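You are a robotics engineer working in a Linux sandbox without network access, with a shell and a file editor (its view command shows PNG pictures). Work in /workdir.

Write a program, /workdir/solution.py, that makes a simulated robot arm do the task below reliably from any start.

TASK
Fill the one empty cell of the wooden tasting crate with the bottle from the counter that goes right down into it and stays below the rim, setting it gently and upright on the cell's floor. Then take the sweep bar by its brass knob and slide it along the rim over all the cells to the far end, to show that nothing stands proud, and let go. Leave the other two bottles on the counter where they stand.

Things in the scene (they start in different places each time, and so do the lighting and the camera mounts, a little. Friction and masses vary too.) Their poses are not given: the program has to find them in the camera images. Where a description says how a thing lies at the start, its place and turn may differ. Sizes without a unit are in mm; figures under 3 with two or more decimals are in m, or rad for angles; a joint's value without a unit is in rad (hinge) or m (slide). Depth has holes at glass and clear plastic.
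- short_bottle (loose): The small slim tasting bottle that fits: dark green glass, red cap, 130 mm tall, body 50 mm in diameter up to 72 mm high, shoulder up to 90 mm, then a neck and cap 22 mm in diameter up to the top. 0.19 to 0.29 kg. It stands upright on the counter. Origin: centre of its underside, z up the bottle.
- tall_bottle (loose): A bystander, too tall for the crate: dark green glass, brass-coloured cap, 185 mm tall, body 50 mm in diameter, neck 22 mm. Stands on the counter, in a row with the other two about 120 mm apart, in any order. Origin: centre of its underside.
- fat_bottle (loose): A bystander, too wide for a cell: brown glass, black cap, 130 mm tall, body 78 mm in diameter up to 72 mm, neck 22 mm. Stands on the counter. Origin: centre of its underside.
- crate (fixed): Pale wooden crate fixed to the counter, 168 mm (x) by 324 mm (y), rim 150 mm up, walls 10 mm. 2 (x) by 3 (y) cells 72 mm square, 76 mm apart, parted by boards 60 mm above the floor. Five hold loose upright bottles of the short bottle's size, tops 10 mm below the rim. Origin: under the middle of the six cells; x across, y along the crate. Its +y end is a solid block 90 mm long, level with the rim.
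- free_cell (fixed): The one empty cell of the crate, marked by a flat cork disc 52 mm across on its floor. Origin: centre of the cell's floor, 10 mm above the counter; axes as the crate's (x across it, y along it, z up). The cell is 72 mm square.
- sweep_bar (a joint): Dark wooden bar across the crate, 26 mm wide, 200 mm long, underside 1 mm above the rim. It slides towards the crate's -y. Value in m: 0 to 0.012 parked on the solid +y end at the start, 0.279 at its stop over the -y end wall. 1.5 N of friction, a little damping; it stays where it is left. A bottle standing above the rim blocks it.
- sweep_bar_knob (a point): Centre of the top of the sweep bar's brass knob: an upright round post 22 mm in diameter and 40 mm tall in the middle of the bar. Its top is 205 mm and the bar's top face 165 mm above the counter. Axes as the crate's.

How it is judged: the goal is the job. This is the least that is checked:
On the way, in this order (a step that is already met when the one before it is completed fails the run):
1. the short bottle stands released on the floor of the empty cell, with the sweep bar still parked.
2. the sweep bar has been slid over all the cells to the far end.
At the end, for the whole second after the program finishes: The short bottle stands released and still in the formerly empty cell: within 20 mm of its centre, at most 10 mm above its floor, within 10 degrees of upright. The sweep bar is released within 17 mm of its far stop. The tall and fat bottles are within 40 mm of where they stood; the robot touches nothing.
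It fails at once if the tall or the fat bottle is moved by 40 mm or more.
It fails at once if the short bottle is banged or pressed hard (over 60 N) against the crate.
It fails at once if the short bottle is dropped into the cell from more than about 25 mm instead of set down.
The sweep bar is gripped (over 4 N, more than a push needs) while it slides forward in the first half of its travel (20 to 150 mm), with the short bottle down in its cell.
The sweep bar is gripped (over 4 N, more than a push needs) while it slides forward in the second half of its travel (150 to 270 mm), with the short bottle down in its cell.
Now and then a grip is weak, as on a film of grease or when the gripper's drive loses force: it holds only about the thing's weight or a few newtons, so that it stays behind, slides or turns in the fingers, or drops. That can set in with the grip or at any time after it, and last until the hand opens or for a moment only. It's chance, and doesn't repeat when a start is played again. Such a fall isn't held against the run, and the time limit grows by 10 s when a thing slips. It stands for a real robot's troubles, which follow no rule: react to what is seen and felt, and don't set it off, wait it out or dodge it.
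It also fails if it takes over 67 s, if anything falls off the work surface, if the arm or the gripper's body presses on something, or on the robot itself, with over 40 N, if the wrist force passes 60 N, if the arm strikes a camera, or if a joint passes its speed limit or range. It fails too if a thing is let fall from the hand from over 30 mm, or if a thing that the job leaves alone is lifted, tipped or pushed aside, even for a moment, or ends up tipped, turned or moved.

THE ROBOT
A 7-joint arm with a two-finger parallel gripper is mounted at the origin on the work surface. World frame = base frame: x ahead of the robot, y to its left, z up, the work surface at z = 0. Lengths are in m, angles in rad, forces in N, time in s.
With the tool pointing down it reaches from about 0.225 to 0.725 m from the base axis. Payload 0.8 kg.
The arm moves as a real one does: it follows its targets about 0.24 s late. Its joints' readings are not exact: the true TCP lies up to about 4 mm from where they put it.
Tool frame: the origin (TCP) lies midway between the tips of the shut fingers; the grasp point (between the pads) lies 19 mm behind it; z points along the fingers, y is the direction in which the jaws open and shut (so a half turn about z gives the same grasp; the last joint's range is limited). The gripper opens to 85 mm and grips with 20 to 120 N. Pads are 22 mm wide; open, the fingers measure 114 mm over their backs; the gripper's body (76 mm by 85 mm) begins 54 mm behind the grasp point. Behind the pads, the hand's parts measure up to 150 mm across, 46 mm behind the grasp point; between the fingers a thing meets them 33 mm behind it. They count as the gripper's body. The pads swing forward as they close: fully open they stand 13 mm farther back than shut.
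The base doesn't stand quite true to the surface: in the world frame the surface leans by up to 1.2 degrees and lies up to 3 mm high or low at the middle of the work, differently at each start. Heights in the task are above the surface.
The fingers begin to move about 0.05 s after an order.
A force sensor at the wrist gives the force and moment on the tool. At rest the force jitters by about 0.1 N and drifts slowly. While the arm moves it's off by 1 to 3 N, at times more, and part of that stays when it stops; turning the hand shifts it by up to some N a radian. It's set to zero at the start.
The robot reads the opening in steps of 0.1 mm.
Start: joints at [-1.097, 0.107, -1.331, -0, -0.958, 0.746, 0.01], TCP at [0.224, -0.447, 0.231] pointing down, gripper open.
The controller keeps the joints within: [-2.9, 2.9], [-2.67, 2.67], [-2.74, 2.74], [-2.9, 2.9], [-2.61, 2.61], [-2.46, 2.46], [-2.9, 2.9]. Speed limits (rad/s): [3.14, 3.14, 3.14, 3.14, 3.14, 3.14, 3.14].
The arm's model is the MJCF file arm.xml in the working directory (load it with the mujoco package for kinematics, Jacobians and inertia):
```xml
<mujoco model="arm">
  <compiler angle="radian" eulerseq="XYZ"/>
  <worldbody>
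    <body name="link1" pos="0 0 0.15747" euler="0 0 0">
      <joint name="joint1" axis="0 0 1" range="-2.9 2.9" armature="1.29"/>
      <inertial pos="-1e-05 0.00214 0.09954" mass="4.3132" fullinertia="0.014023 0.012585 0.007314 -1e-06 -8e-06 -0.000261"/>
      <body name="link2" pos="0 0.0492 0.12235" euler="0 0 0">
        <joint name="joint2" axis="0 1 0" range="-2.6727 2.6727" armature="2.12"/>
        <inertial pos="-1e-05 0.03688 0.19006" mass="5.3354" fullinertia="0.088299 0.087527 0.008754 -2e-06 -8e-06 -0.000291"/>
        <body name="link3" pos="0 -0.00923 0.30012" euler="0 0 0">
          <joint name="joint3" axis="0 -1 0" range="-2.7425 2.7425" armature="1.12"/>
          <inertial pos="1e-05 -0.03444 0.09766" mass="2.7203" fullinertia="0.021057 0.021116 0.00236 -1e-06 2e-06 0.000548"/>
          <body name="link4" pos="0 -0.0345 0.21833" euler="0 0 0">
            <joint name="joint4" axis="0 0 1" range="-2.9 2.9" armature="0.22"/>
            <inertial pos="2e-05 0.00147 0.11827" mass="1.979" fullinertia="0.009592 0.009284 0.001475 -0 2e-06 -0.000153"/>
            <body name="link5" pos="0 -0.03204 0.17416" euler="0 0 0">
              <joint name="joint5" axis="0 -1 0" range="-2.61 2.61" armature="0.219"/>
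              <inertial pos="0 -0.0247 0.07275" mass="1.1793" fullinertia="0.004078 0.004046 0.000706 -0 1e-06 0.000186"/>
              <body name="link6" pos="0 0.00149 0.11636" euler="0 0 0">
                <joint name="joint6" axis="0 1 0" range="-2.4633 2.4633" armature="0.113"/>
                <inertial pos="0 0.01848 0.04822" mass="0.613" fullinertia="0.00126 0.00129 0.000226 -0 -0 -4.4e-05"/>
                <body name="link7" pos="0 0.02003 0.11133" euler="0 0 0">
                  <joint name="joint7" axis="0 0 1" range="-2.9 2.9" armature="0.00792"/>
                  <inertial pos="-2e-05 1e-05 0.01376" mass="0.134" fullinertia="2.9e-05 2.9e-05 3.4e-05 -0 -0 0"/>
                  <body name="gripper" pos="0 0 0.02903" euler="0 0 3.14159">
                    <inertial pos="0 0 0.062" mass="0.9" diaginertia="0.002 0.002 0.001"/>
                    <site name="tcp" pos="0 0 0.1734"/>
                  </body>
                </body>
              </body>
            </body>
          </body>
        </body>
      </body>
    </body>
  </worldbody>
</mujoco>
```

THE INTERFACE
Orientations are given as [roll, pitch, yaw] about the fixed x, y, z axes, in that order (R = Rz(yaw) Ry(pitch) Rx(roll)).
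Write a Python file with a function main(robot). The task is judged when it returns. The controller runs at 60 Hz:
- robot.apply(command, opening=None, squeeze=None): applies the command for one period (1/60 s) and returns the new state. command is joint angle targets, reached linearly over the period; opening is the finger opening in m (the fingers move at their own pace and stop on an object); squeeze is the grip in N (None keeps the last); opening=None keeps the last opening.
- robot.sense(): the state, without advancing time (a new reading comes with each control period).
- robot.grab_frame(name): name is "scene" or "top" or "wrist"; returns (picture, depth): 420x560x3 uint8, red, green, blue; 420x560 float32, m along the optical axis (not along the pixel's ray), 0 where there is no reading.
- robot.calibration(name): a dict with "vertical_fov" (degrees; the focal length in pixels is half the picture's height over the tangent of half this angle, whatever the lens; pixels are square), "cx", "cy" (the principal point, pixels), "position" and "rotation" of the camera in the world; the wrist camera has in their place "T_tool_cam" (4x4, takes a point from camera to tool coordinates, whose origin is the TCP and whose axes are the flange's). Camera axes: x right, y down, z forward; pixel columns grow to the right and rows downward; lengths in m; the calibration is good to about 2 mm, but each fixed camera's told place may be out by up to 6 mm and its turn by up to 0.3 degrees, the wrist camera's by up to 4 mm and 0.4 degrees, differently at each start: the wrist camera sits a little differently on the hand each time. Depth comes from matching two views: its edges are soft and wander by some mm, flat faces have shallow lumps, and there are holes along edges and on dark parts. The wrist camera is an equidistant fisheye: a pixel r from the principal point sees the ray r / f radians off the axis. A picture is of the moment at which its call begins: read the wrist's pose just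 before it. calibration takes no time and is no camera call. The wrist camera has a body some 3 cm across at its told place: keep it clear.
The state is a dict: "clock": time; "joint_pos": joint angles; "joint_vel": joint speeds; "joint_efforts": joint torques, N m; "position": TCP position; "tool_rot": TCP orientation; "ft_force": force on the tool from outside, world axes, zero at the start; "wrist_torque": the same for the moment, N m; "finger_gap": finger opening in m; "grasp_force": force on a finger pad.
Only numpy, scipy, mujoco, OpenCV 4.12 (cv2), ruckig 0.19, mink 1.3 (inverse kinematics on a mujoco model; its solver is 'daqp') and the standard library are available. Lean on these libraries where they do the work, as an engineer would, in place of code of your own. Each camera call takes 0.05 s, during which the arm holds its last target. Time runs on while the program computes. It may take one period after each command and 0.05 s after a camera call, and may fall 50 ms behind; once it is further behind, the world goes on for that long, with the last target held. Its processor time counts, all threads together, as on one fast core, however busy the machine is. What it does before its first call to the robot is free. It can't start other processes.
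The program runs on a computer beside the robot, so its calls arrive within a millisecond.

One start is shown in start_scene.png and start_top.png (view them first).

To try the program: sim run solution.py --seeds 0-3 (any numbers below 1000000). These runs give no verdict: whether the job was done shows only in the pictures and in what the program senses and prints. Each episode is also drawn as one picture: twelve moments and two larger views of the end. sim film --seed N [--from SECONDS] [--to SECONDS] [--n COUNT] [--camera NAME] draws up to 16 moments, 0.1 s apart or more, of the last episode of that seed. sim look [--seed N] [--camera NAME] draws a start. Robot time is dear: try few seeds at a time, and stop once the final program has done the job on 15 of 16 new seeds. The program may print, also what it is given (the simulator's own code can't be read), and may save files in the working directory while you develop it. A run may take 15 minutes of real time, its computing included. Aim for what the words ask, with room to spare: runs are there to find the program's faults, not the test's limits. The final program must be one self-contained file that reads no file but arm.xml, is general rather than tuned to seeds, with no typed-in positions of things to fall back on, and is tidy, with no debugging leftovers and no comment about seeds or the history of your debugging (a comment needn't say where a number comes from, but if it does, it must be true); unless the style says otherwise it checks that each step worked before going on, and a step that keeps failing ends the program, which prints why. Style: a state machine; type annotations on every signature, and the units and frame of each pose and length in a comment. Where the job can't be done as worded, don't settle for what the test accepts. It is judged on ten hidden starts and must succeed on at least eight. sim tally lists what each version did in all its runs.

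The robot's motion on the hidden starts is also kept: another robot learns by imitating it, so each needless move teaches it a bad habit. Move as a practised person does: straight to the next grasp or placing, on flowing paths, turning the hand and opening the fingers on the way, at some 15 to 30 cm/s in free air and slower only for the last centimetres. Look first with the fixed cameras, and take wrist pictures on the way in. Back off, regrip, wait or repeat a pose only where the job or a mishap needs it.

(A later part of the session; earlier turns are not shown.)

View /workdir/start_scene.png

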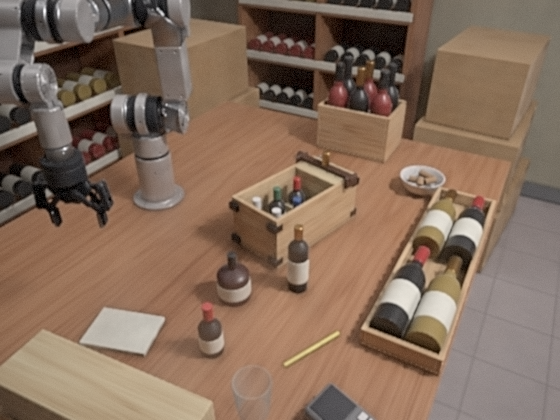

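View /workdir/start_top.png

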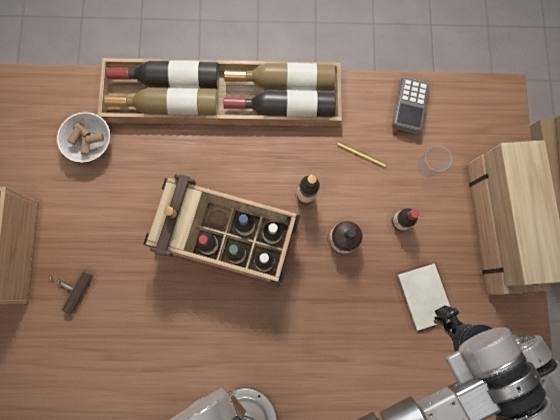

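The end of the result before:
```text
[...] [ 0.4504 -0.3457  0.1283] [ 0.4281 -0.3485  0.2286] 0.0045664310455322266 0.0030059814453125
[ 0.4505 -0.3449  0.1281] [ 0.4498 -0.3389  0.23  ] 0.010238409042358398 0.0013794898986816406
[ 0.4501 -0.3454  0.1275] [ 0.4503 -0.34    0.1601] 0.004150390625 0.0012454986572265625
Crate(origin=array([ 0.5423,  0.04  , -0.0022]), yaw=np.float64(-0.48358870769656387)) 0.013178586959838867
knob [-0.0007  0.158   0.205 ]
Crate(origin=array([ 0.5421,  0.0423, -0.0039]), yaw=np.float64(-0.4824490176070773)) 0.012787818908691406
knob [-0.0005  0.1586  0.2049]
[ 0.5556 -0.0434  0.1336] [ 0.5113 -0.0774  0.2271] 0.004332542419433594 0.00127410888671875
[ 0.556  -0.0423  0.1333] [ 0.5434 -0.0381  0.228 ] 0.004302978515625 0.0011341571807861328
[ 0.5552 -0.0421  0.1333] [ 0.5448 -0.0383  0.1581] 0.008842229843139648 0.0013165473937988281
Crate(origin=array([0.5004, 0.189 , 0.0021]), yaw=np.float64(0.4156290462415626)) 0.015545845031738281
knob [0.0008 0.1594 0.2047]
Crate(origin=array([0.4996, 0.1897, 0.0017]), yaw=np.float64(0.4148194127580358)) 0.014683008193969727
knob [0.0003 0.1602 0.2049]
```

```bash
cd /workdir; cat > dev/wrap_tail.py <<'E'

import pickle as _p
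np.set_printoptions(precision=4,suppress=True,linewidth=170)
_LOG=[];_PICS=[];_ST=['']
def _wrap(name):
    f=getattr(Job,name)
    def g(self,*a,**k):
        _ST[0]=name;r=f(self,*a,**k);a=self.arm
        print(f"{a.state['clock']:.2f} {name}-> pos",a.position,'F',a.force.round(1),'gap %.4f gf %.1f'%(a.state['finger_gap'],a.state['grasp_force']),'held',self.held_cap,'seat',(a.position-self.seat()) if name in('set_down','release') else '', 'bar %.4f'%self.bar_y if name=='sweep' else '')
        return r
    setattr(Job,name,g)
for _s in State:
    if _s is not State.DONE:_wrap(_s.name.lower())
_t=Arm.tick
def _tick(self):
    _t(self);s=self.state;_LOG.append((_ST[0],np.r_[s['clock'],self.plan[0],self.position,self.force,s['finger_gap'],s['grasp_force'],s['joint_pos']]))
Arm.tick=_tick
_g=Camera.grab
def _grab(self,turn,place):
    c=_g(self,turn,place);_PICS.append((_ST[0],self.name,self.robot.sense()['clock'],turn,place,c));return c
Camera.grab=_grab
_m=main
def main(robot):
    tag='%d'%(robot.calibration('top')['position'][0]*1e5);print('tag',tag)
    try:_m(robot)
    finally:
        _p.dump((_LOG,[(*x[:5],x[5].points.astype('f4'),x[5].colours) for x in _PICS]),open(f'/workdir/dev/log_{tag}.pkl','wb'))
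E
cat > dev/go.sh <<'E'
cd /workdir; cat solution.py $2 dev/wrap_tail.py > dev/wrapped.py; sim run dev/wrapped.py --seeds $1
E
sh dev/go.sh 0-2
```

```text
seed 0: ran (15.66 s, 0.17 s of it while the program computed)
  peaks (forces smoothed over 0.04 s; joint_speed as a share of its limit): {'wrist_N': 7.43, 'joint_speed': 0.16}
  printed:
    tag 29793
    2.48 reach_bottle-> pos [ 0.4505 -0.3457  0.1105] F [-2.6  0.2 -0.3] gap 0.0550 gf 0.0 held [0. 0. 0.] seat  
    2.77 grasp_bottle-> pos [ 0.4509 -0.346   0.1078] F [-2.9  0.1 -2.3] gap 0.0203 gf 34.9 held [0.    0.    0.021] seat  
    5.11 carry-> pos [0.5919 0.0399 0.2924] F [-5.7 -0.1 -4. ] gap 0.0201 gf 34.3 held [-0.0002 -0.0005  0.0192] seat  
    7.38 set_down-> pos [0.6116 0.0912 0.1169] F [-4.8 -1.   0.5] gap 0.0201 gf 34.5 held [-0.0003 -0.0006  0.0193] seat [ 0.0006 -0.0001 -0.0006] 
    7.51 release-> pos [0.6114 0.0914 0.1156] F [-4.3 -0.  -0.2] gap 0.0302 gf 0.0 held [-0.0003 -0.0006  0.0193] seat [ 0.0005  0.     -0.0019] 
    8.5 s: the knob was not made out; going on with REACH_KNOB
    8.54 reach_knob-> pos [0.614  0.1118 0.2209] F [-5.  -1.   0.2] gap 0.0550 gf 0.0 held [-0.0003 -0.0006  0.0193] seat  
    8.6 s: the knob was not made out; going on with REACH_KNOB
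    8.64 reach_knob-> pos [0.6153 0.1292 0.2265] F [-4.6 -2.5  0.5] gap 0.0550 gf 0.0 held [-0.0003 -0.0006  0.0193] seat  
    8.7 s: the knob was not made out; going on with REACH_KNOB
    8.74 reach_knob-> pos [0.6146 0.145  0.2251] F [-4.   0.8  0.1] gap 0.0550 gf 0.0 held [-0.0003 -0.0006  0.0193] seat  
    9.72 reach_knob-> pos [0.6159 0.1799 0.1778] F [-4.8 -0.8 -0.8] gap 0.0550 gf 0.0 held [-0.0003 -0.0006  0.0193] seat  
    10.03 grasp_knob-> pos [0.6167 0.1811 0.1751] F [-5.   0.6 -3.8] gap 0.0210 gf 27.5 held [-0.0003 -0.0006  0.0193] seat  
    13.24 sweep-> pos [ 0.4895 -0.0661  0.1761] F [ 1.8  1.1 -0.6] gap 0.0210 gf 27.9 held [-0.0003 -0.0006  0.0193] seat  bar -0.1192
    14.31 let_go-> pos [ 0.4896 -0.0659  0.2352] F [-5.  -0.3  0.2] gap 0.0550 gf 0.0 held [-0.0003 -0.0006  0.0193] seat  
    The bottle stands in its cell and the bar is at the far end.
seed 1: ran (15.75 s, 0.17 s of it while the program computed)
  peaks (forces smoothed over 0.04 s; joint_speed as a share of its limit): {'wrist_N': 7.63, 'joint_speed': 0.2}
  printed:
    tag 30124
    3.43 reach_bottle-> pos [ 0.5548 -0.0421  0.1161] F [2.5 3.6 0.2] gap 0.0550 gf 0.0 held [0. 0. 0.] seat  
    3.73 grasp_bottle-> pos [ 0.5549 -0.0427  0.1134] F [ 1.8  2.1 -0.8] gap 0.0204 gf 34.2 held [0.    0.    0.021] seat  
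    5.30 carry-> pos [0.4834 0.1313 0.2935] F [ 1.   6.2 -1.7] gap 0.0202 gf 34.3 held [-0.0005  0.0031  0.02  ] seat  
    7.38 set_down-> pos [0.4666 0.1704 0.1271] F [0.6 7.  1.2] gap 0.0200 gf 34.7 held [-0.0006  0.0031  0.0154] seat [ 0.0002  0.0001 -0.0003] 
    7.52 release-> pos [0.4672 0.1706 0.127 ] F [1.2 7.2 0.4] gap 0.0302 gf 0.0 held [-0.0006  0.0031  0.0154] seat [ 0.0008  0.0002 -0.0004] 
    9.47 reach_knob-> pos [0.4379 0.3313 0.1838] F [ 1.5  7.4 -0.4] gap 0.0550 gf 0.0 held [-0.0006  0.0031  0.0154] seat  
    9.77 grasp_knob-> pos [0.4378 0.3329 0.1812] F [ 0.8  7.9 -2.8] gap 0.0211 gf 27.1 held [-0.0006  0.0031  0.0154] seat  
    13.38 sweep-> pos [0.5508 0.0784 0.1822] F [ 4.  14.2  0.5] gap 0.0211 gf 27.7 held [-0.0006  0.0031  0.0154] seat  bar -0.1212
    14.40 let_go-> pos [0.5511 0.0784 0.2351] F [1.2 7.4 0.4] gap 0.0550 gf 0.0 held [-0.0006  0.0031  0.0154] seat  
    The bottle stands in its cell and the bar is at the far end.
seed 2: ran (15.37 s, 0.17 s of it while the program computed)
  peaks (forces smoothed over 0.04 s; joint_speed as a share of its limit): {'wrist_N': 7.8, 'joint_speed': 0.2}
  printed:
    tag 28689
    2.92 reach_bottle-> pos [ 0.5807 -0.3127  0.107 ] F [ 0.1  1.  -0.8] gap 0.0550 gf 0.0 held [0. 0. 0.] seat  
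    3.22 grasp_bottle-> pos [ 0.5816 -0.3132  0.1044] F [-0.1 -0.7 -1.6] gap 0.0204 gf 34.3 held [0.    0.    0.021] seat  
    5.07 carry-> pos [ 0.493  -0.0923  0.3324] F [ 0.1  1.7 -2.9] gap 0.0197 gf 34.3 held [-0.0004  0.0002  0.0118] seat  
    7.07 set_down-> pos [ 0.466  -0.0505  0.123 ] F [-0.3  1.2  0.4] gap 0.0197 gf 34.4 held [-0.0002  0.      0.0118] seat [ 0.0004 -0.0001  0.0005] 
    7.20 release-> pos [ 0.4667 -0.0506  0.1226] F [0.3 1.1 0.2] gap 0.0300 gf 0.0 held [-0.0002  0.      0.0118] seat [ 0.001  -0.0002  0.0001] 
    9.50 reach_knob-> pos [0.5276 0.1809 0.1752] F [ 0.1  0.7 -0.7] gap 0.0550 gf 0.0 held [-0.0002  0.      0.0118] seat  
    9.80 grasp_knob-> pos [0.5284 0.1821 0.1726] F [ 0.   1.7 -3.7] gap 0.0211 gf 27.4 held [-0.0002  0.      0.0118] seat  
    12.95 sweep-> pos [ 0.4159 -0.0737  0.1742] F [7.1 3.1 0.7] gap 0.0211 gf 28.0 held [-0.0002  0.      0.0118] seat  bar -0.1177
    14.02 let_go-> pos [ 0.4161 -0.0735  0.235 ] F [-0.2  0.6 -0.4] gap 0.0550 gf 0.0 held [-0.0002  0.      0.0118] seat  
    The bottle stands in its cell and the bar is at the far end.
seed 0 drawn, picture: /workdir/pics/film_13_0.png
seed 1 drawn, picture: /workdir/pics/film_13_1.png
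seed 2 drawn, picture: /workdir/pics/film_13_2.png
3 run
```

View /workdir/pics/film_13_0.png

```bash
cd /workdir; cat > dev/pl.py <<'E'
import pickle,sys,numpy as np
np.set_printoptions(precision=4,suppress=True,linewidth=190)
L,P=pickle.load(open(f'dev/log_{sys.argv[1]}.pkl','rb'));a,b,n=map(float,sys.argv[2:5])
print([(p[0],round(p[2],2)) for p in P])
for i,(s,r) in enumerate(L):
    if a<=r[0]<=b and i%int(n)==0:
        v=np.linalg.norm(r[7:10]-L[i-1][1][7:10])/(r[0]-L[i-1][1][0])
        print(f'{r[0]:.2f} {s:12s}',r[1:4],r[7:10],'v %.3f'%v,r[10:13].round(1),'%.4f %.1f'%tuple(r[13:15]))
E
python dev/pl.py 30124 2.6 7.6 5;python dev/pl.py 28689 2.9 5.2 4; python dev/pl.py 30124 9.5 14 8
```

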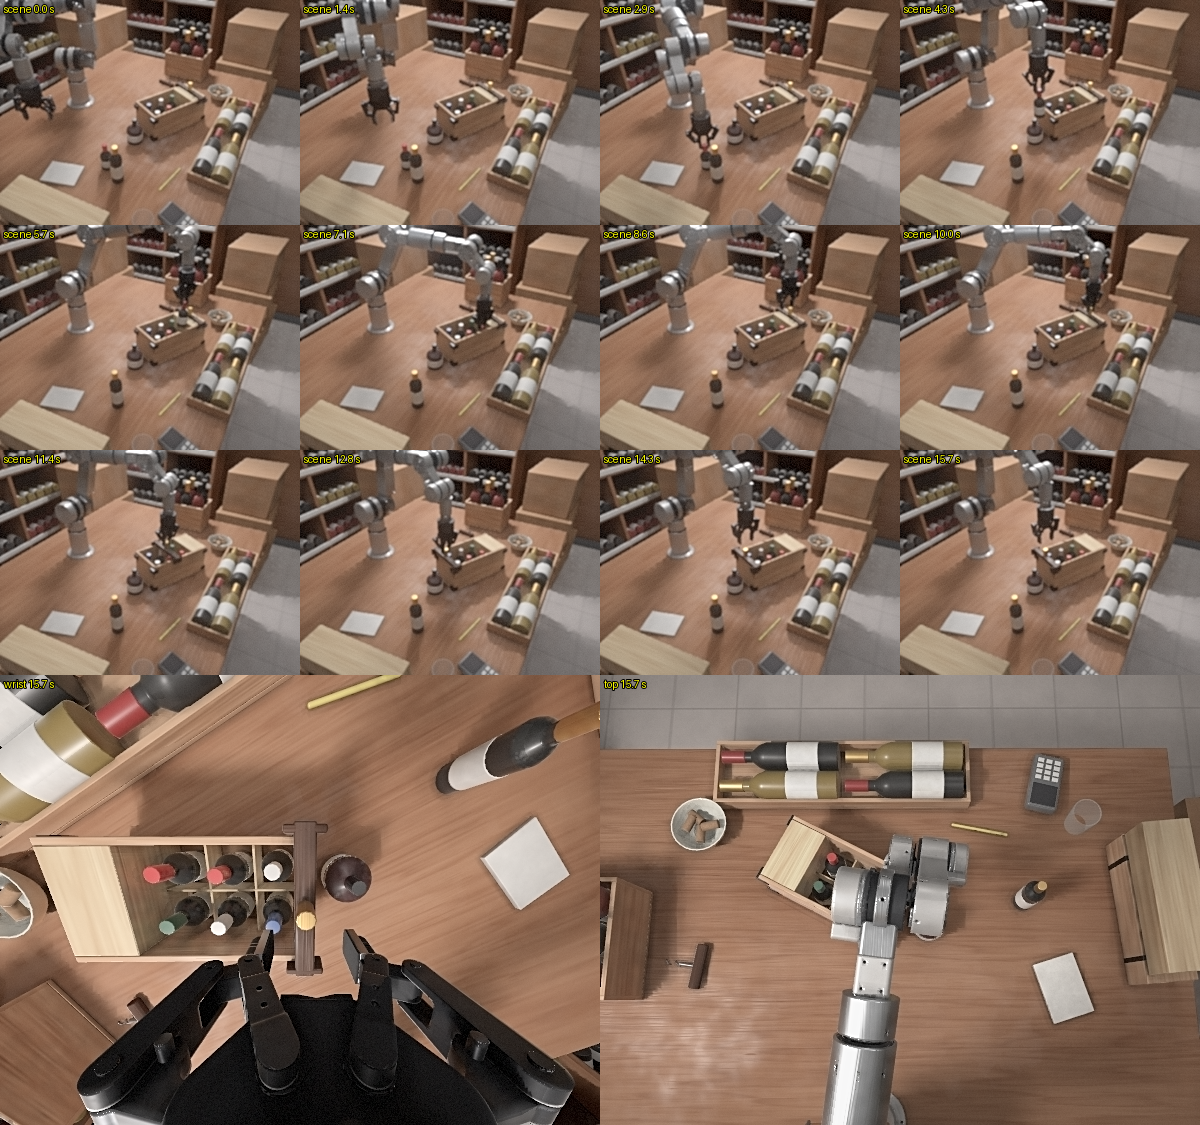

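```text
[('', 0.05), ('', 0.1), ('reach_bottle', 2.45), ('reach_bottle', 2.87), ('carry', 5.35), ('set_down', 6.23), ('reach_knob', 8.17), ('reach_knob', 8.85), ('let_go', 14.45)]
2.67 reach_bottle [ 0.5492 -0.0394  0.1807] [ 0.5346 -0.0479  0.2142] v 0.141 [2.2 3.9 2.2] 0.0550 0.0
2.75 reach_bottle [ 0.5527 -0.0413  0.1652] [ 0.5411 -0.0431  0.2045] v 0.159 [2.4 3.7 1.9] 0.0550 0.0
2.88 reach_bottle [ 0.555  -0.0426  0.1493] [ 0.5485 -0.0417  0.183 ] v 0.182 [1.7 4.1 0.6] 0.0550 0.0
2.97 reach_bottle [ 0.5551 -0.0424  0.1335] [ 0.5505 -0.0421  0.1678] v 0.169 [ 1.3  3.4 -0.5] 0.0550 0.0
3.05 reach_bottle [ 0.5548 -0.042   0.1212] [ 0.5528 -0.0422  0.1562] v 0.134 [ 2.1  2.4 -0.7] 0.0550 0.0
3.13 reach_bottle [ 0.5548 -0.042   0.1145] [ 0.555  -0.0424  0.1445] v 0.153 [1.8 3.5 1. ] 0.0550 0.0
3.22 reach_bottle [ 0.5548 -0.042   0.1125] [ 0.5541 -0.0423  0.1316] v 0.148 [ 2.9  3.9 -1.2] 0.0550 0.0
3.30 reach_bottle [ 0.5548 -0.042   0.1123] [ 0.5536 -0.0423  0.1221] v 0.089 [ 1.9  3.7 -1.1] 0.0550 0.0
3.38 reach_bottle [ 0.5548 -0.042   0.1123] [ 0.5543 -0.0422  0.1174] v 0.039 [ 2.1  2.9 -0.4] 0.0550 0.0
3.47 grasp_bottle [ 0.5548 -0.042   0.1123] [ 0.555  -0.0421  0.1155] v 0.018 [2.3 3.6 0.2] 0.0550 0.0
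3.55 grasp_bottle [ 0.5548 -0.042   0.1123] [ 0.5553 -0.042   0.1144] v 0.011 [ 2.6  4.  -0.5] 0.0467 0.0
3.63 grasp_bottle [ 0.5548 -0.042   0.1123] [ 0.5552 -0.0419  0.1136] v 0.008 [ 2.7  3.6 -0.5] 0.0342 0.0
3.72 grasp_bottle [ 0.5548 -0.042   0.1123] [ 0.555  -0.0424  0.1133] v 0.007 [2.  3.2 1. ] 0.0218 4.7
3.80 carry        [ 0.5548 -0.042   0.1126] [ 0.5551 -0.0428  0.1134] v 0.003 [2.  2.7 1.4] 0.0203 34.1
3.88 carry        [ 0.5548 -0.042   0.1151] [ 0.5551 -0.0428  0.1134] v 0.004 [1.6 2.8 1.9] 0.0203 34.1
3.97 carry        [ 0.5548 -0.042   0.1226] [ 0.5551 -0.0428  0.1134] v 0.002 [1.5 2.7 1.9] 0.0203 34.1
4.05 carry        [ 0.5548 -0.042   0.1356] [ 0.5549 -0.0427  0.1134] v 0.009 [2.1 3.2 0.4] 0.0203 34.1
4.13 carry        [ 0.5548 -0.042   0.154 ] [ 0.5525 -0.0417  0.1147] v 0.066 [ 2.8  3.8 -4.1] 0.0202 34.2
4.22 carry        [ 0.5547 -0.0415  0.1763] [ 0.5504 -0.0412  0.124 ] v 0.158 [ 1.2  3.1 -4.4] 0.0202 34.2
4.30 carry        [ 0.5533 -0.0384  0.1996] [ 0.5542 -0.0417  0.1415] v 0.241 [ 4.2  3.3 -3.6] 0.0202 34.2
4.38 carry        [ 0.55   -0.0306  0.2229] [ 0.5559 -0.0414  0.1622] v 0.250 [ 2.7  4.  -1.3] 0.0202 34.3
4.47 carry        [ 0.5444 -0.0176  0.2458] [ 0.5548 -0.0394  0.1828] v 0.254 [ 2.6  3.2 -3.2] 0.0202 34.3
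4.55 carry        [0.5368 0.0003 0.2659] [ 0.5525 -0.0341  0.2047] v 0.284 [ 4.8  3.  -1.4] 0.0202 34.3
4.63 carry        [0.5279 0.0211 0.2808] [ 0.549  -0.0246  0.2275] v 0.309 [ 5.3  3.  -2.2] 0.0202 34.3
4.72 carry        [0.5187 0.0426 0.2901] [ 0.5435 -0.0105  0.2489] v 0.316 [ 3.5  2.2 -1.6] 0.0202 34.3
4.80 carry        [0.5095 0.064  0.2941] [0.5363 0.0072 0.2668] v 0.313 [ 2.2  3.7 -0.8] 0.0202 34.3
4.88 carry        [0.5003 0.0855 0.2949] [0.528  0.0272 0.2801] v 0.300 [ 2.6  4.  -1.3] 0.0202 34.3
4.97 carry        [0.4911 0.1069 0.2946] [0.5194 0.048  0.2891] v 0.286 [ 1.6  3.  -1.2] 0.0202 34.3
5.05 carry        [0.4821 0.1281 0.2921] [0.511  0.0692 0.2949] v 0.281 [ 0.7  4.9 -2.1] 0.0202 34.3
5.13 carry        [0.4739 0.1471 0.2873] [0.5009 0.0904 0.2967] v 0.283 [ 2.7  5.8 -1.7] 0.0202 34.3
5.22 carry        [0.4678 0.1615 0.2828] [0.4918 0.1116 0.296 ] v 0.272 [ 1.9  7.4 -2.8] 0.0202 34.3
5.30 carry        [0.4638 0.1708 0.2811] [0.4834 0.1313 0.2935] v 0.248 [ 1.   6.2 -1.7] 0.0202 34.3
5.43 set_down     [0.4623 0.1747 0.2805] [0.472  0.1558 0.2883] v 0.167 [ 1.3  7.7 -4.3] 0.0200 34.3
5.52 set_down     [0.4639 0.1739 0.2771] [0.4679 0.1642 0.286 ] v 0.087 [ 1.2  7.6 -1.7] 0.0200 34.3
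5.60 set_down     [0.4663 0.1718 0.2688] [0.4656 0.1695 0.2839] v 0.064 [ 0.9  8.7 -2.8] 0.0200 34.3
5.68 set_down     [0.4672 0.1709 0.2571] [0.4647 0.1711 0.2802] v 0.052 [ 1.1  7.8 -2.7] 0.0200 34.3
5.77 set_down     [0.4672 0.1709 0.2446] [0.466  0.171  0.2745] v 0.087 [ 1.4  7.2 -1.9] 0.0200 34.3
5.85 set_down     [0.4672 0.1709 0.2321] [0.467  0.1717 0.265 ] v 0.132 [ 1.5  7.5 -2.3] 0.0200 34.3
5.93 set_down     [0.4672 0.1709 0.2196] [0.4667 0.1712 0.253 ] v 0.148 [ 1.4  7.2 -2.8] 0.0200 34.3
6.02 set_down     [0.4672 0.1709 0.2071] [0.4668 0.1711 0.2408] v 0.144 [ 1.3  8.1 -2.7] 0.0200 34.3
6.10 set_down     [0.4672 0.1709 0.1946] [0.4672 0.1711 0.2289] v 0.144 [ 1.2  7.8 -2.6] 0.0200 34.3
6.18 set_down     [0.4672 0.1709 0.1821] [0.4672 0.171  0.2166] v 0.150 [ 1.5  7.5 -2.2] 0.0200 34.3
6.32 set_down     [0.4672 0.1709 0.17  ] [0.4671 0.1708 0.197 ] v 0.137 [ 1.1  7.5 -3.7] 0.0200 34.3
6.40 set_down     [0.4668 0.1706 0.1596] [0.4669 0.1707 0.1874] v 0.105 [ 1.   8.3 -2.1] 0.0200 34.3
6.48 set_down     [0.4664 0.1704 0.1489] [0.468  0.1709 0.1783] v 0.117 [ 1.8  7.  -3. ] 0.0200 34.3
6.57 set_down     [0.4664 0.1703 0.138 ] [0.4677 0.1708 0.168 ] v 0.128 [ 1.   7.8 -2.3] 0.0200 34.3
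6.65 set_down     [0.4664 0.1703 0.1312] [0.4669 0.1704 0.1571] v 0.131 [ 1.2  6.5 -2.5] 0.0200 34.3
6.73 set_down     [0.4664 0.1703 0.129 ] [0.4667 0.1702 0.1466] v 0.120 [ 1.2  5.9 -2.1] 0.0200 34.3
6.82 set_down     [0.4664 0.1703 0.1288] [0.4661 0.1702 0.1383] v 0.084 [ 1.3  7.7 -4.6] 0.0200 34.3
6.90 set_down     [0.4664 0.1703 0.1287] [0.4659 0.1701 0.1335] v 0.041 [ 1.4  7.1 -3.5] 0.0200 34.3
6.98 set_down     [0.4664 0.1703 0.1281] [0.4666 0.1703 0.1315] v 0.018 [ 1.6  7.3 -2.6] 0.0200 34.3
7.07 set_down     [0.4664 0.1703 0.1274] [0.467  0.1705 0.1306] v 0.011 [ 1.8  6.8 -2.5] 0.0200 34.3
7.15 set_down     [0.4664 0.1703 0.1268] [0.4669 0.1705 0.1295] v 0.014 [ 1.2  7.7 -2.4] 0.0200 34.3
7.23 set_down     [0.4664 0.1703 0.1261] [0.4666 0.1704 0.1285] v 0.012 [ 1.3  6.9 -2.8] 0.0200 34.3
7.32 set_down     [0.4664 0.1703 0.1254] [0.4666 0.1704 0.1276] v 0.009 [ 1.   7.  -2.3] 0.0200 34.3
7.40 release      [0.4666 0.1704 0.1271] [0.4666 0.1704 0.1271] v 0.002 [ 0.9  6.9 -1.6] 0.0200 34.3
7.48 release      [0.4666 0.1704 0.1271] [0.467  0.1706 0.1269] v 0.007 [1.  7.4 0.2] 0.0259 0.0
7.57 reach_knob   [0.4666 0.1704 0.1272] [0.4672 0.1705 0.1271] v 0.002 [0.9 7.1 0.3] 0.0310 0.0
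[('', 0.05), ('', 0.1), ('reach_bottle', 1.93), ('reach_bottle', 2.38), ('carry', 5.12), ('set_down', 6.05), ('reach_knob', 7.88), ('reach_knob', 8.82), ('let_go', 14.07)]
2.92 reach_bottle [ 0.581  -0.3128  0.1032] [ 0.5807 -0.3127  0.107 ] v 0.025 [ 0.1  1.  -0.8] 0.0550 0.0
2.98 grasp_bottle [ 0.581  -0.3128  0.1032] [ 0.5816 -0.3131  0.1062] v 0.017 [ 0.4  0.4 -0.5] 0.0536 0.0
3.05 grasp_bottle [ 0.581  -0.3128  0.1032] [ 0.5822 -0.3134  0.1057] v 0.012 [ 0.3 -0.  -0.1] 0.0443 0.0
3.12 grasp_bottle [ 0.581  -0.3128  0.1032] [ 0.5822 -0.3133  0.105 ] v 0.013 [ 0.5  0.5 -0.2] 0.0342 0.0
3.18 grasp_bottle [ 0.581  -0.3128  0.1032] [ 0.5818 -0.3131  0.1044] v 0.011 [0.5 0.3 0. ] 0.0242 0.0
3.25 carry        [ 0.581  -0.3128  0.1032] [ 0.5818 -0.3133  0.1044] v 0.002 [0.1 0.2 1.7] 0.0203 34.1
3.32 carry        [ 0.581  -0.3128  0.104 ] [ 0.5818 -0.3133  0.1043] v 0.003 [ 0.3 -0.   2.3] 0.0203 34.2
3.38 carry        [ 0.581  -0.3128  0.107 ] [ 0.5818 -0.3133  0.1043] v 0.001 [ 0.6 -0.1  3.5] 0.0203 34.2
3.45 carry        [ 0.581  -0.3128  0.1134] [ 0.5817 -0.3132  0.1043] v 0.004 [ 0.9 -0.   3. ] 0.0203 34.3
3.52 carry        [ 0.581  -0.3128  0.1234] [ 0.5814 -0.3129  0.1044] v 0.010 [1.6 0.  0.3] 0.0203 34.2
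3.58 carry        [ 0.581  -0.3128  0.1369] [ 0.5793 -0.3116  0.1047] v 0.060 [ 1.   0.2 -2.7] 0.0203 34.3
3.65 carry        [ 0.581  -0.3128  0.1535] [ 0.5765 -0.3101  0.1074] v 0.072 [-0.6  0.2 -4.7] 0.0203 34.3
3.72 carry        [ 0.581  -0.3128  0.1718] [ 0.5774 -0.3104  0.1161] v 0.172 [-0.2 -0.3 -4.2] 0.0203 34.3
3.78 carry        [ 0.5809 -0.3125  0.1904] [ 0.5798 -0.3114  0.1309] v 0.251 [-1.   1.8 -2.8] 0.0203 34.3
3.85 carry        [ 0.5803 -0.3109  0.2091] [ 0.5818 -0.3121  0.1484] v 0.265 [-0.2  0.5 -0.5] 0.0203 34.3
3.92 carry        [ 0.5785 -0.3066  0.2278] [ 0.5824 -0.3122  0.1655] v 0.251 [ 0.8  1.3 -1.9] 0.0203 34.3
3.98 carry        [ 0.5754 -0.2991  0.2464] [ 0.5818 -0.3115  0.1822] v 0.254 [ 1.8  1.8 -3.4] 0.0203 34.3
4.05 carry        [ 0.571  -0.2882  0.2651] [ 0.5804 -0.3103  0.1995] v 0.268 [ 2.7 -1.1 -4.4] 0.0203 34.3
4.12 carry        [ 0.5652 -0.2741  0.2832] [ 0.5786 -0.307   0.2178] v 0.287 [-0.4 -1.3 -1.9] 0.0203 34.3
4.18 carry        [ 0.5586 -0.2578  0.2995] [ 0.576  -0.3004  0.2365] v 0.309 [-2.3  0.5 -2.2] 0.0203 34.3
4.25 carry        [ 0.5516 -0.2406  0.3125] [ 0.5723 -0.2907  0.2552] v 0.327 [ 1.5  0.2 -2.3] 0.0203 34.3
4.32 carry        [ 0.5445 -0.2233  0.3219] [ 0.5676 -0.2785  0.2737] v 0.348 [ 0.7  0.2 -2.3] 0.0203 34.3
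4.38 carry        [ 0.5374 -0.206   0.3278] [ 0.5628 -0.2644  0.2917] v 0.353 [-1.5  0.2 -2.6] 0.0203 34.3
4.45 carry        [ 0.5304 -0.1888  0.3304] [ 0.5572 -0.2488  0.3072] v 0.332 [ 0.6  1.8 -1.8] 0.0203 34.3
4.52 carry        [ 0.5233 -0.1715  0.331 ] [ 0.5504 -0.2321  0.3184] v 0.309 [-1.1  1.   0.6] 0.0203 34.0
4.58 carry        [ 0.5163 -0.1542  0.3311] [ 0.5428 -0.2149  0.3258] v 0.300 [-0.3  0.8 -1.9] 0.0208 21.8
4.65 carry        [ 0.5092 -0.1369  0.3311] [ 0.536  -0.1978  0.3309] v 0.283 [ 0.7 -0.2 -3.4] 0.0201 39.1
4.72 carry        [ 0.5022 -0.1196  0.331 ] [ 0.5286 -0.1804  0.3336] v 0.282 [ 1.1 -0.  -0.6] 0.0198 34.3
4.78 carry        [ 0.4952 -0.1024  0.3302] [ 0.5215 -0.1631  0.3352] v 0.282 [ 0.5  1.2 -2.7] 0.0197 34.2
4.85 carry        [ 0.4886 -0.0863  0.3272] [ 0.5145 -0.1458  0.3363] v 0.280 [ 0.5  2.1 -3.5] 0.0197 34.2
4.92 carry        [ 0.483  -0.0726  0.3209] [ 0.5075 -0.1285  0.3367] v 0.278 [-0.  -0.  -3.3] 0.0197 34.3
4.98 carry        [ 0.4787 -0.0621  0.3122] [ 0.5007 -0.1116  0.336 ] v 0.269 [-0.2  0.5 -4.8] 0.0197 34.3
5.05 carry        [ 0.4758 -0.0549  0.3025] [ 0.4945 -0.096   0.3334] v 0.248 [-1.1  1.8 -2.8] 0.0197 34.3
5.17 set_down     [ 0.4741 -0.051   0.2933] [ 0.4852 -0.0737  0.3233] v 0.208 [-0.7  1.4 -3.5] 0.0197 34.2
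[('', 0.05), ('', 0.1), ('reach_bottle', 2.45), ('reach_bottle', 2.87), ('carry', 5.35), ('set_down', 6.23), ('reach_knob', 8.17), ('reach_knob', 8.85), ('let_go', 14.45)]
9.52 grasp_knob   [0.4376 0.3328 0.1802] [0.4381 0.3318 0.183 ] v 0.017 [1.3 7.4 0.2] 0.0550 0.0
9.65 grasp_knob   [0.4376 0.3328 0.1802] [0.438  0.3324 0.1816] v 0.009 [1.5 7.2 0.2] 0.0368 0.0
9.78 sweep        [0.4376 0.3328 0.1802] [0.4378 0.3329 0.1812] v 0.003 [1.1 7.  2.9] 0.0211 27.8
9.92 sweep        [0.4388 0.3302 0.1802] [0.4378 0.3329 0.1812] v 0.000 [0.6 7.  1.9] 0.0211 27.6
10.05 sweep        [0.4444 0.3173 0.1803] [0.4378 0.3329 0.1811] v 0.001 [-0.2  8.3  4.7] 0.0211 27.9
10.18 sweep        [0.4529 0.2981 0.1805] [0.4403 0.3272 0.1811] v 0.092 [-1.4  9.3  7.9] 0.0211 28.2
10.32 sweep        [0.4615 0.2786 0.1807] [0.4467 0.3131 0.1812] v 0.133 [-0.6  7.6  6.7] 0.0211 28.2
10.45 sweep        [0.4701 0.2591 0.1809] [0.4546 0.2953 0.1813] v 0.151 [-1.4  8.5  7.6] 0.0211 28.2
10.58 sweep        [0.4787 0.2395 0.1811] [0.463  0.2764 0.1814] v 0.157 [-0.9  9.3  5.4] 0.0211 28.1
10.72 sweep        [0.4873 0.22   0.1813] [0.4716 0.2572 0.1815] v 0.158 [-1.6  8.   6.1] 0.0211 28.1
10.85 sweep        [0.4959 0.2005 0.1814] [0.4802 0.2378 0.1816] v 0.161 [-2.1  9.8  6.2] 0.0211 28.1
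10.98 sweep        [0.5045 0.181  0.1816] [0.4889 0.2182 0.1817] v 0.161 [-0.8  8.2  6. ] 0.0211 28.1
11.12 sweep        [0.5131 0.1614 0.1818] [0.4977 0.1985 0.1818] v 0.166 [0.4 9.1 4.8] 0.0211 28.0
11.25 sweep        [0.5217 0.1419 0.182 ] [0.5069 0.1778 0.1818] v 0.168 [1.2 9.7 5.4] 0.0211 28.0
11.38 sweep        [0.5303 0.1224 0.1821] [0.5158 0.1576 0.1819] v 0.165 [0.9 9.5 5.4] 0.0211 28.0
11.52 sweep        [0.5388 0.103  0.1822] [0.5246 0.1377 0.182 ] v 0.162 [1.6 8.8 4.1] 0.0211 27.9
11.65 sweep        [0.5452 0.0884 0.1823] [0.5333 0.1181 0.182 ] v 0.160 [1.5 8.6 4.4] 0.0211 27.9
11.78 sweep        [0.5469 0.0846 0.1825] [0.5411 0.1004 0.1821] v 0.126 [3.4 9.6 3.9] 0.0211 27.9
11.92 sweep        [0.5469 0.0846 0.1826] [0.5456 0.0902 0.1821] v 0.052 [3.5 9.8 3.6] 0.0211 27.8
12.05 sweep        [0.5472 0.0839 0.1827] [0.5471 0.0869 0.1821] v 0.014 [4.3 9.7 2.4] 0.0211 27.7
12.18 sweep        [0.5477 0.0829 0.1827] [0.5476 0.0857 0.1821] v 0.009 [ 4.5 10.4  1.3] 0.0211 27.6
12.32 sweep        [0.5481 0.0819 0.1827] [0.5481 0.0846 0.1822] v 0.009 [ 5.1 10.4  0.3] 0.0211 27.5
12.45 sweep        [0.5486 0.081  0.1827] [0.5486 0.0834 0.1822] v 0.009 [ 5.3 10.7  0.3] 0.0211 27.5
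12.58 sweep        [0.549  0.08   0.1827] [0.549  0.0825 0.1822] v 0.008 [ 5.5 11.2  0.1] 0.0211 27.5
12.72 sweep        [0.5495 0.079  0.1827] [0.5495 0.0815 0.1822] v 0.008 [ 5.  10.7  0.5] 0.0211 27.5
12.85 sweep        [0.55   0.078  0.1827] [0.5499 0.0805 0.1822] v 0.008 [ 5.5 11.   0. ] 0.0211 27.5
12.98 sweep        [0.5504 0.077  0.1827] [0.5503 0.0795 0.1822] v 0.008 [ 5.6 10.4  0. ] 0.0211 27.5
13.12 sweep        [0.5509 0.0761 0.1827] [0.5507 0.0786 0.1822] v 0.008 [ 5.3 10.9  0.1] 0.0211 27.5
13.25 sweep        [0.5514 0.0751 0.1827] [0.5508 0.0785 0.1822] v 0.000 [ 4.7 12.6  0.4] 0.0211 27.6
13.38 sweep        [0.5518 0.0741 0.1827] [0.5508 0.0784 0.1822] v 0.000 [ 4.  14.2  0.5] 0.0211 27.7
13.52 let_go       [0.5508 0.0784 0.1822] [0.5466 0.073  0.1808] v 0.070 [-0.3  6.  -0.8] 0.0319 0.0
13.65 let_go       [0.5508 0.0784 0.1841] [0.5482 0.0754 0.1815] v 0.020 [1.4 7.8 0. ] 0.0517 0.0
13.78 let_go       [0.5508 0.0784 0.1967] [0.5488 0.0757 0.1811] v 0.025 [ 0.9  6.9 -0.7] 0.0550 0.0
13.92 let_go       [0.5508 0.0784 0.2169] [0.5502 0.0773 0.1878] v 0.084 [ 1.2  7.2 -0.6] 0.0550 0.0
```

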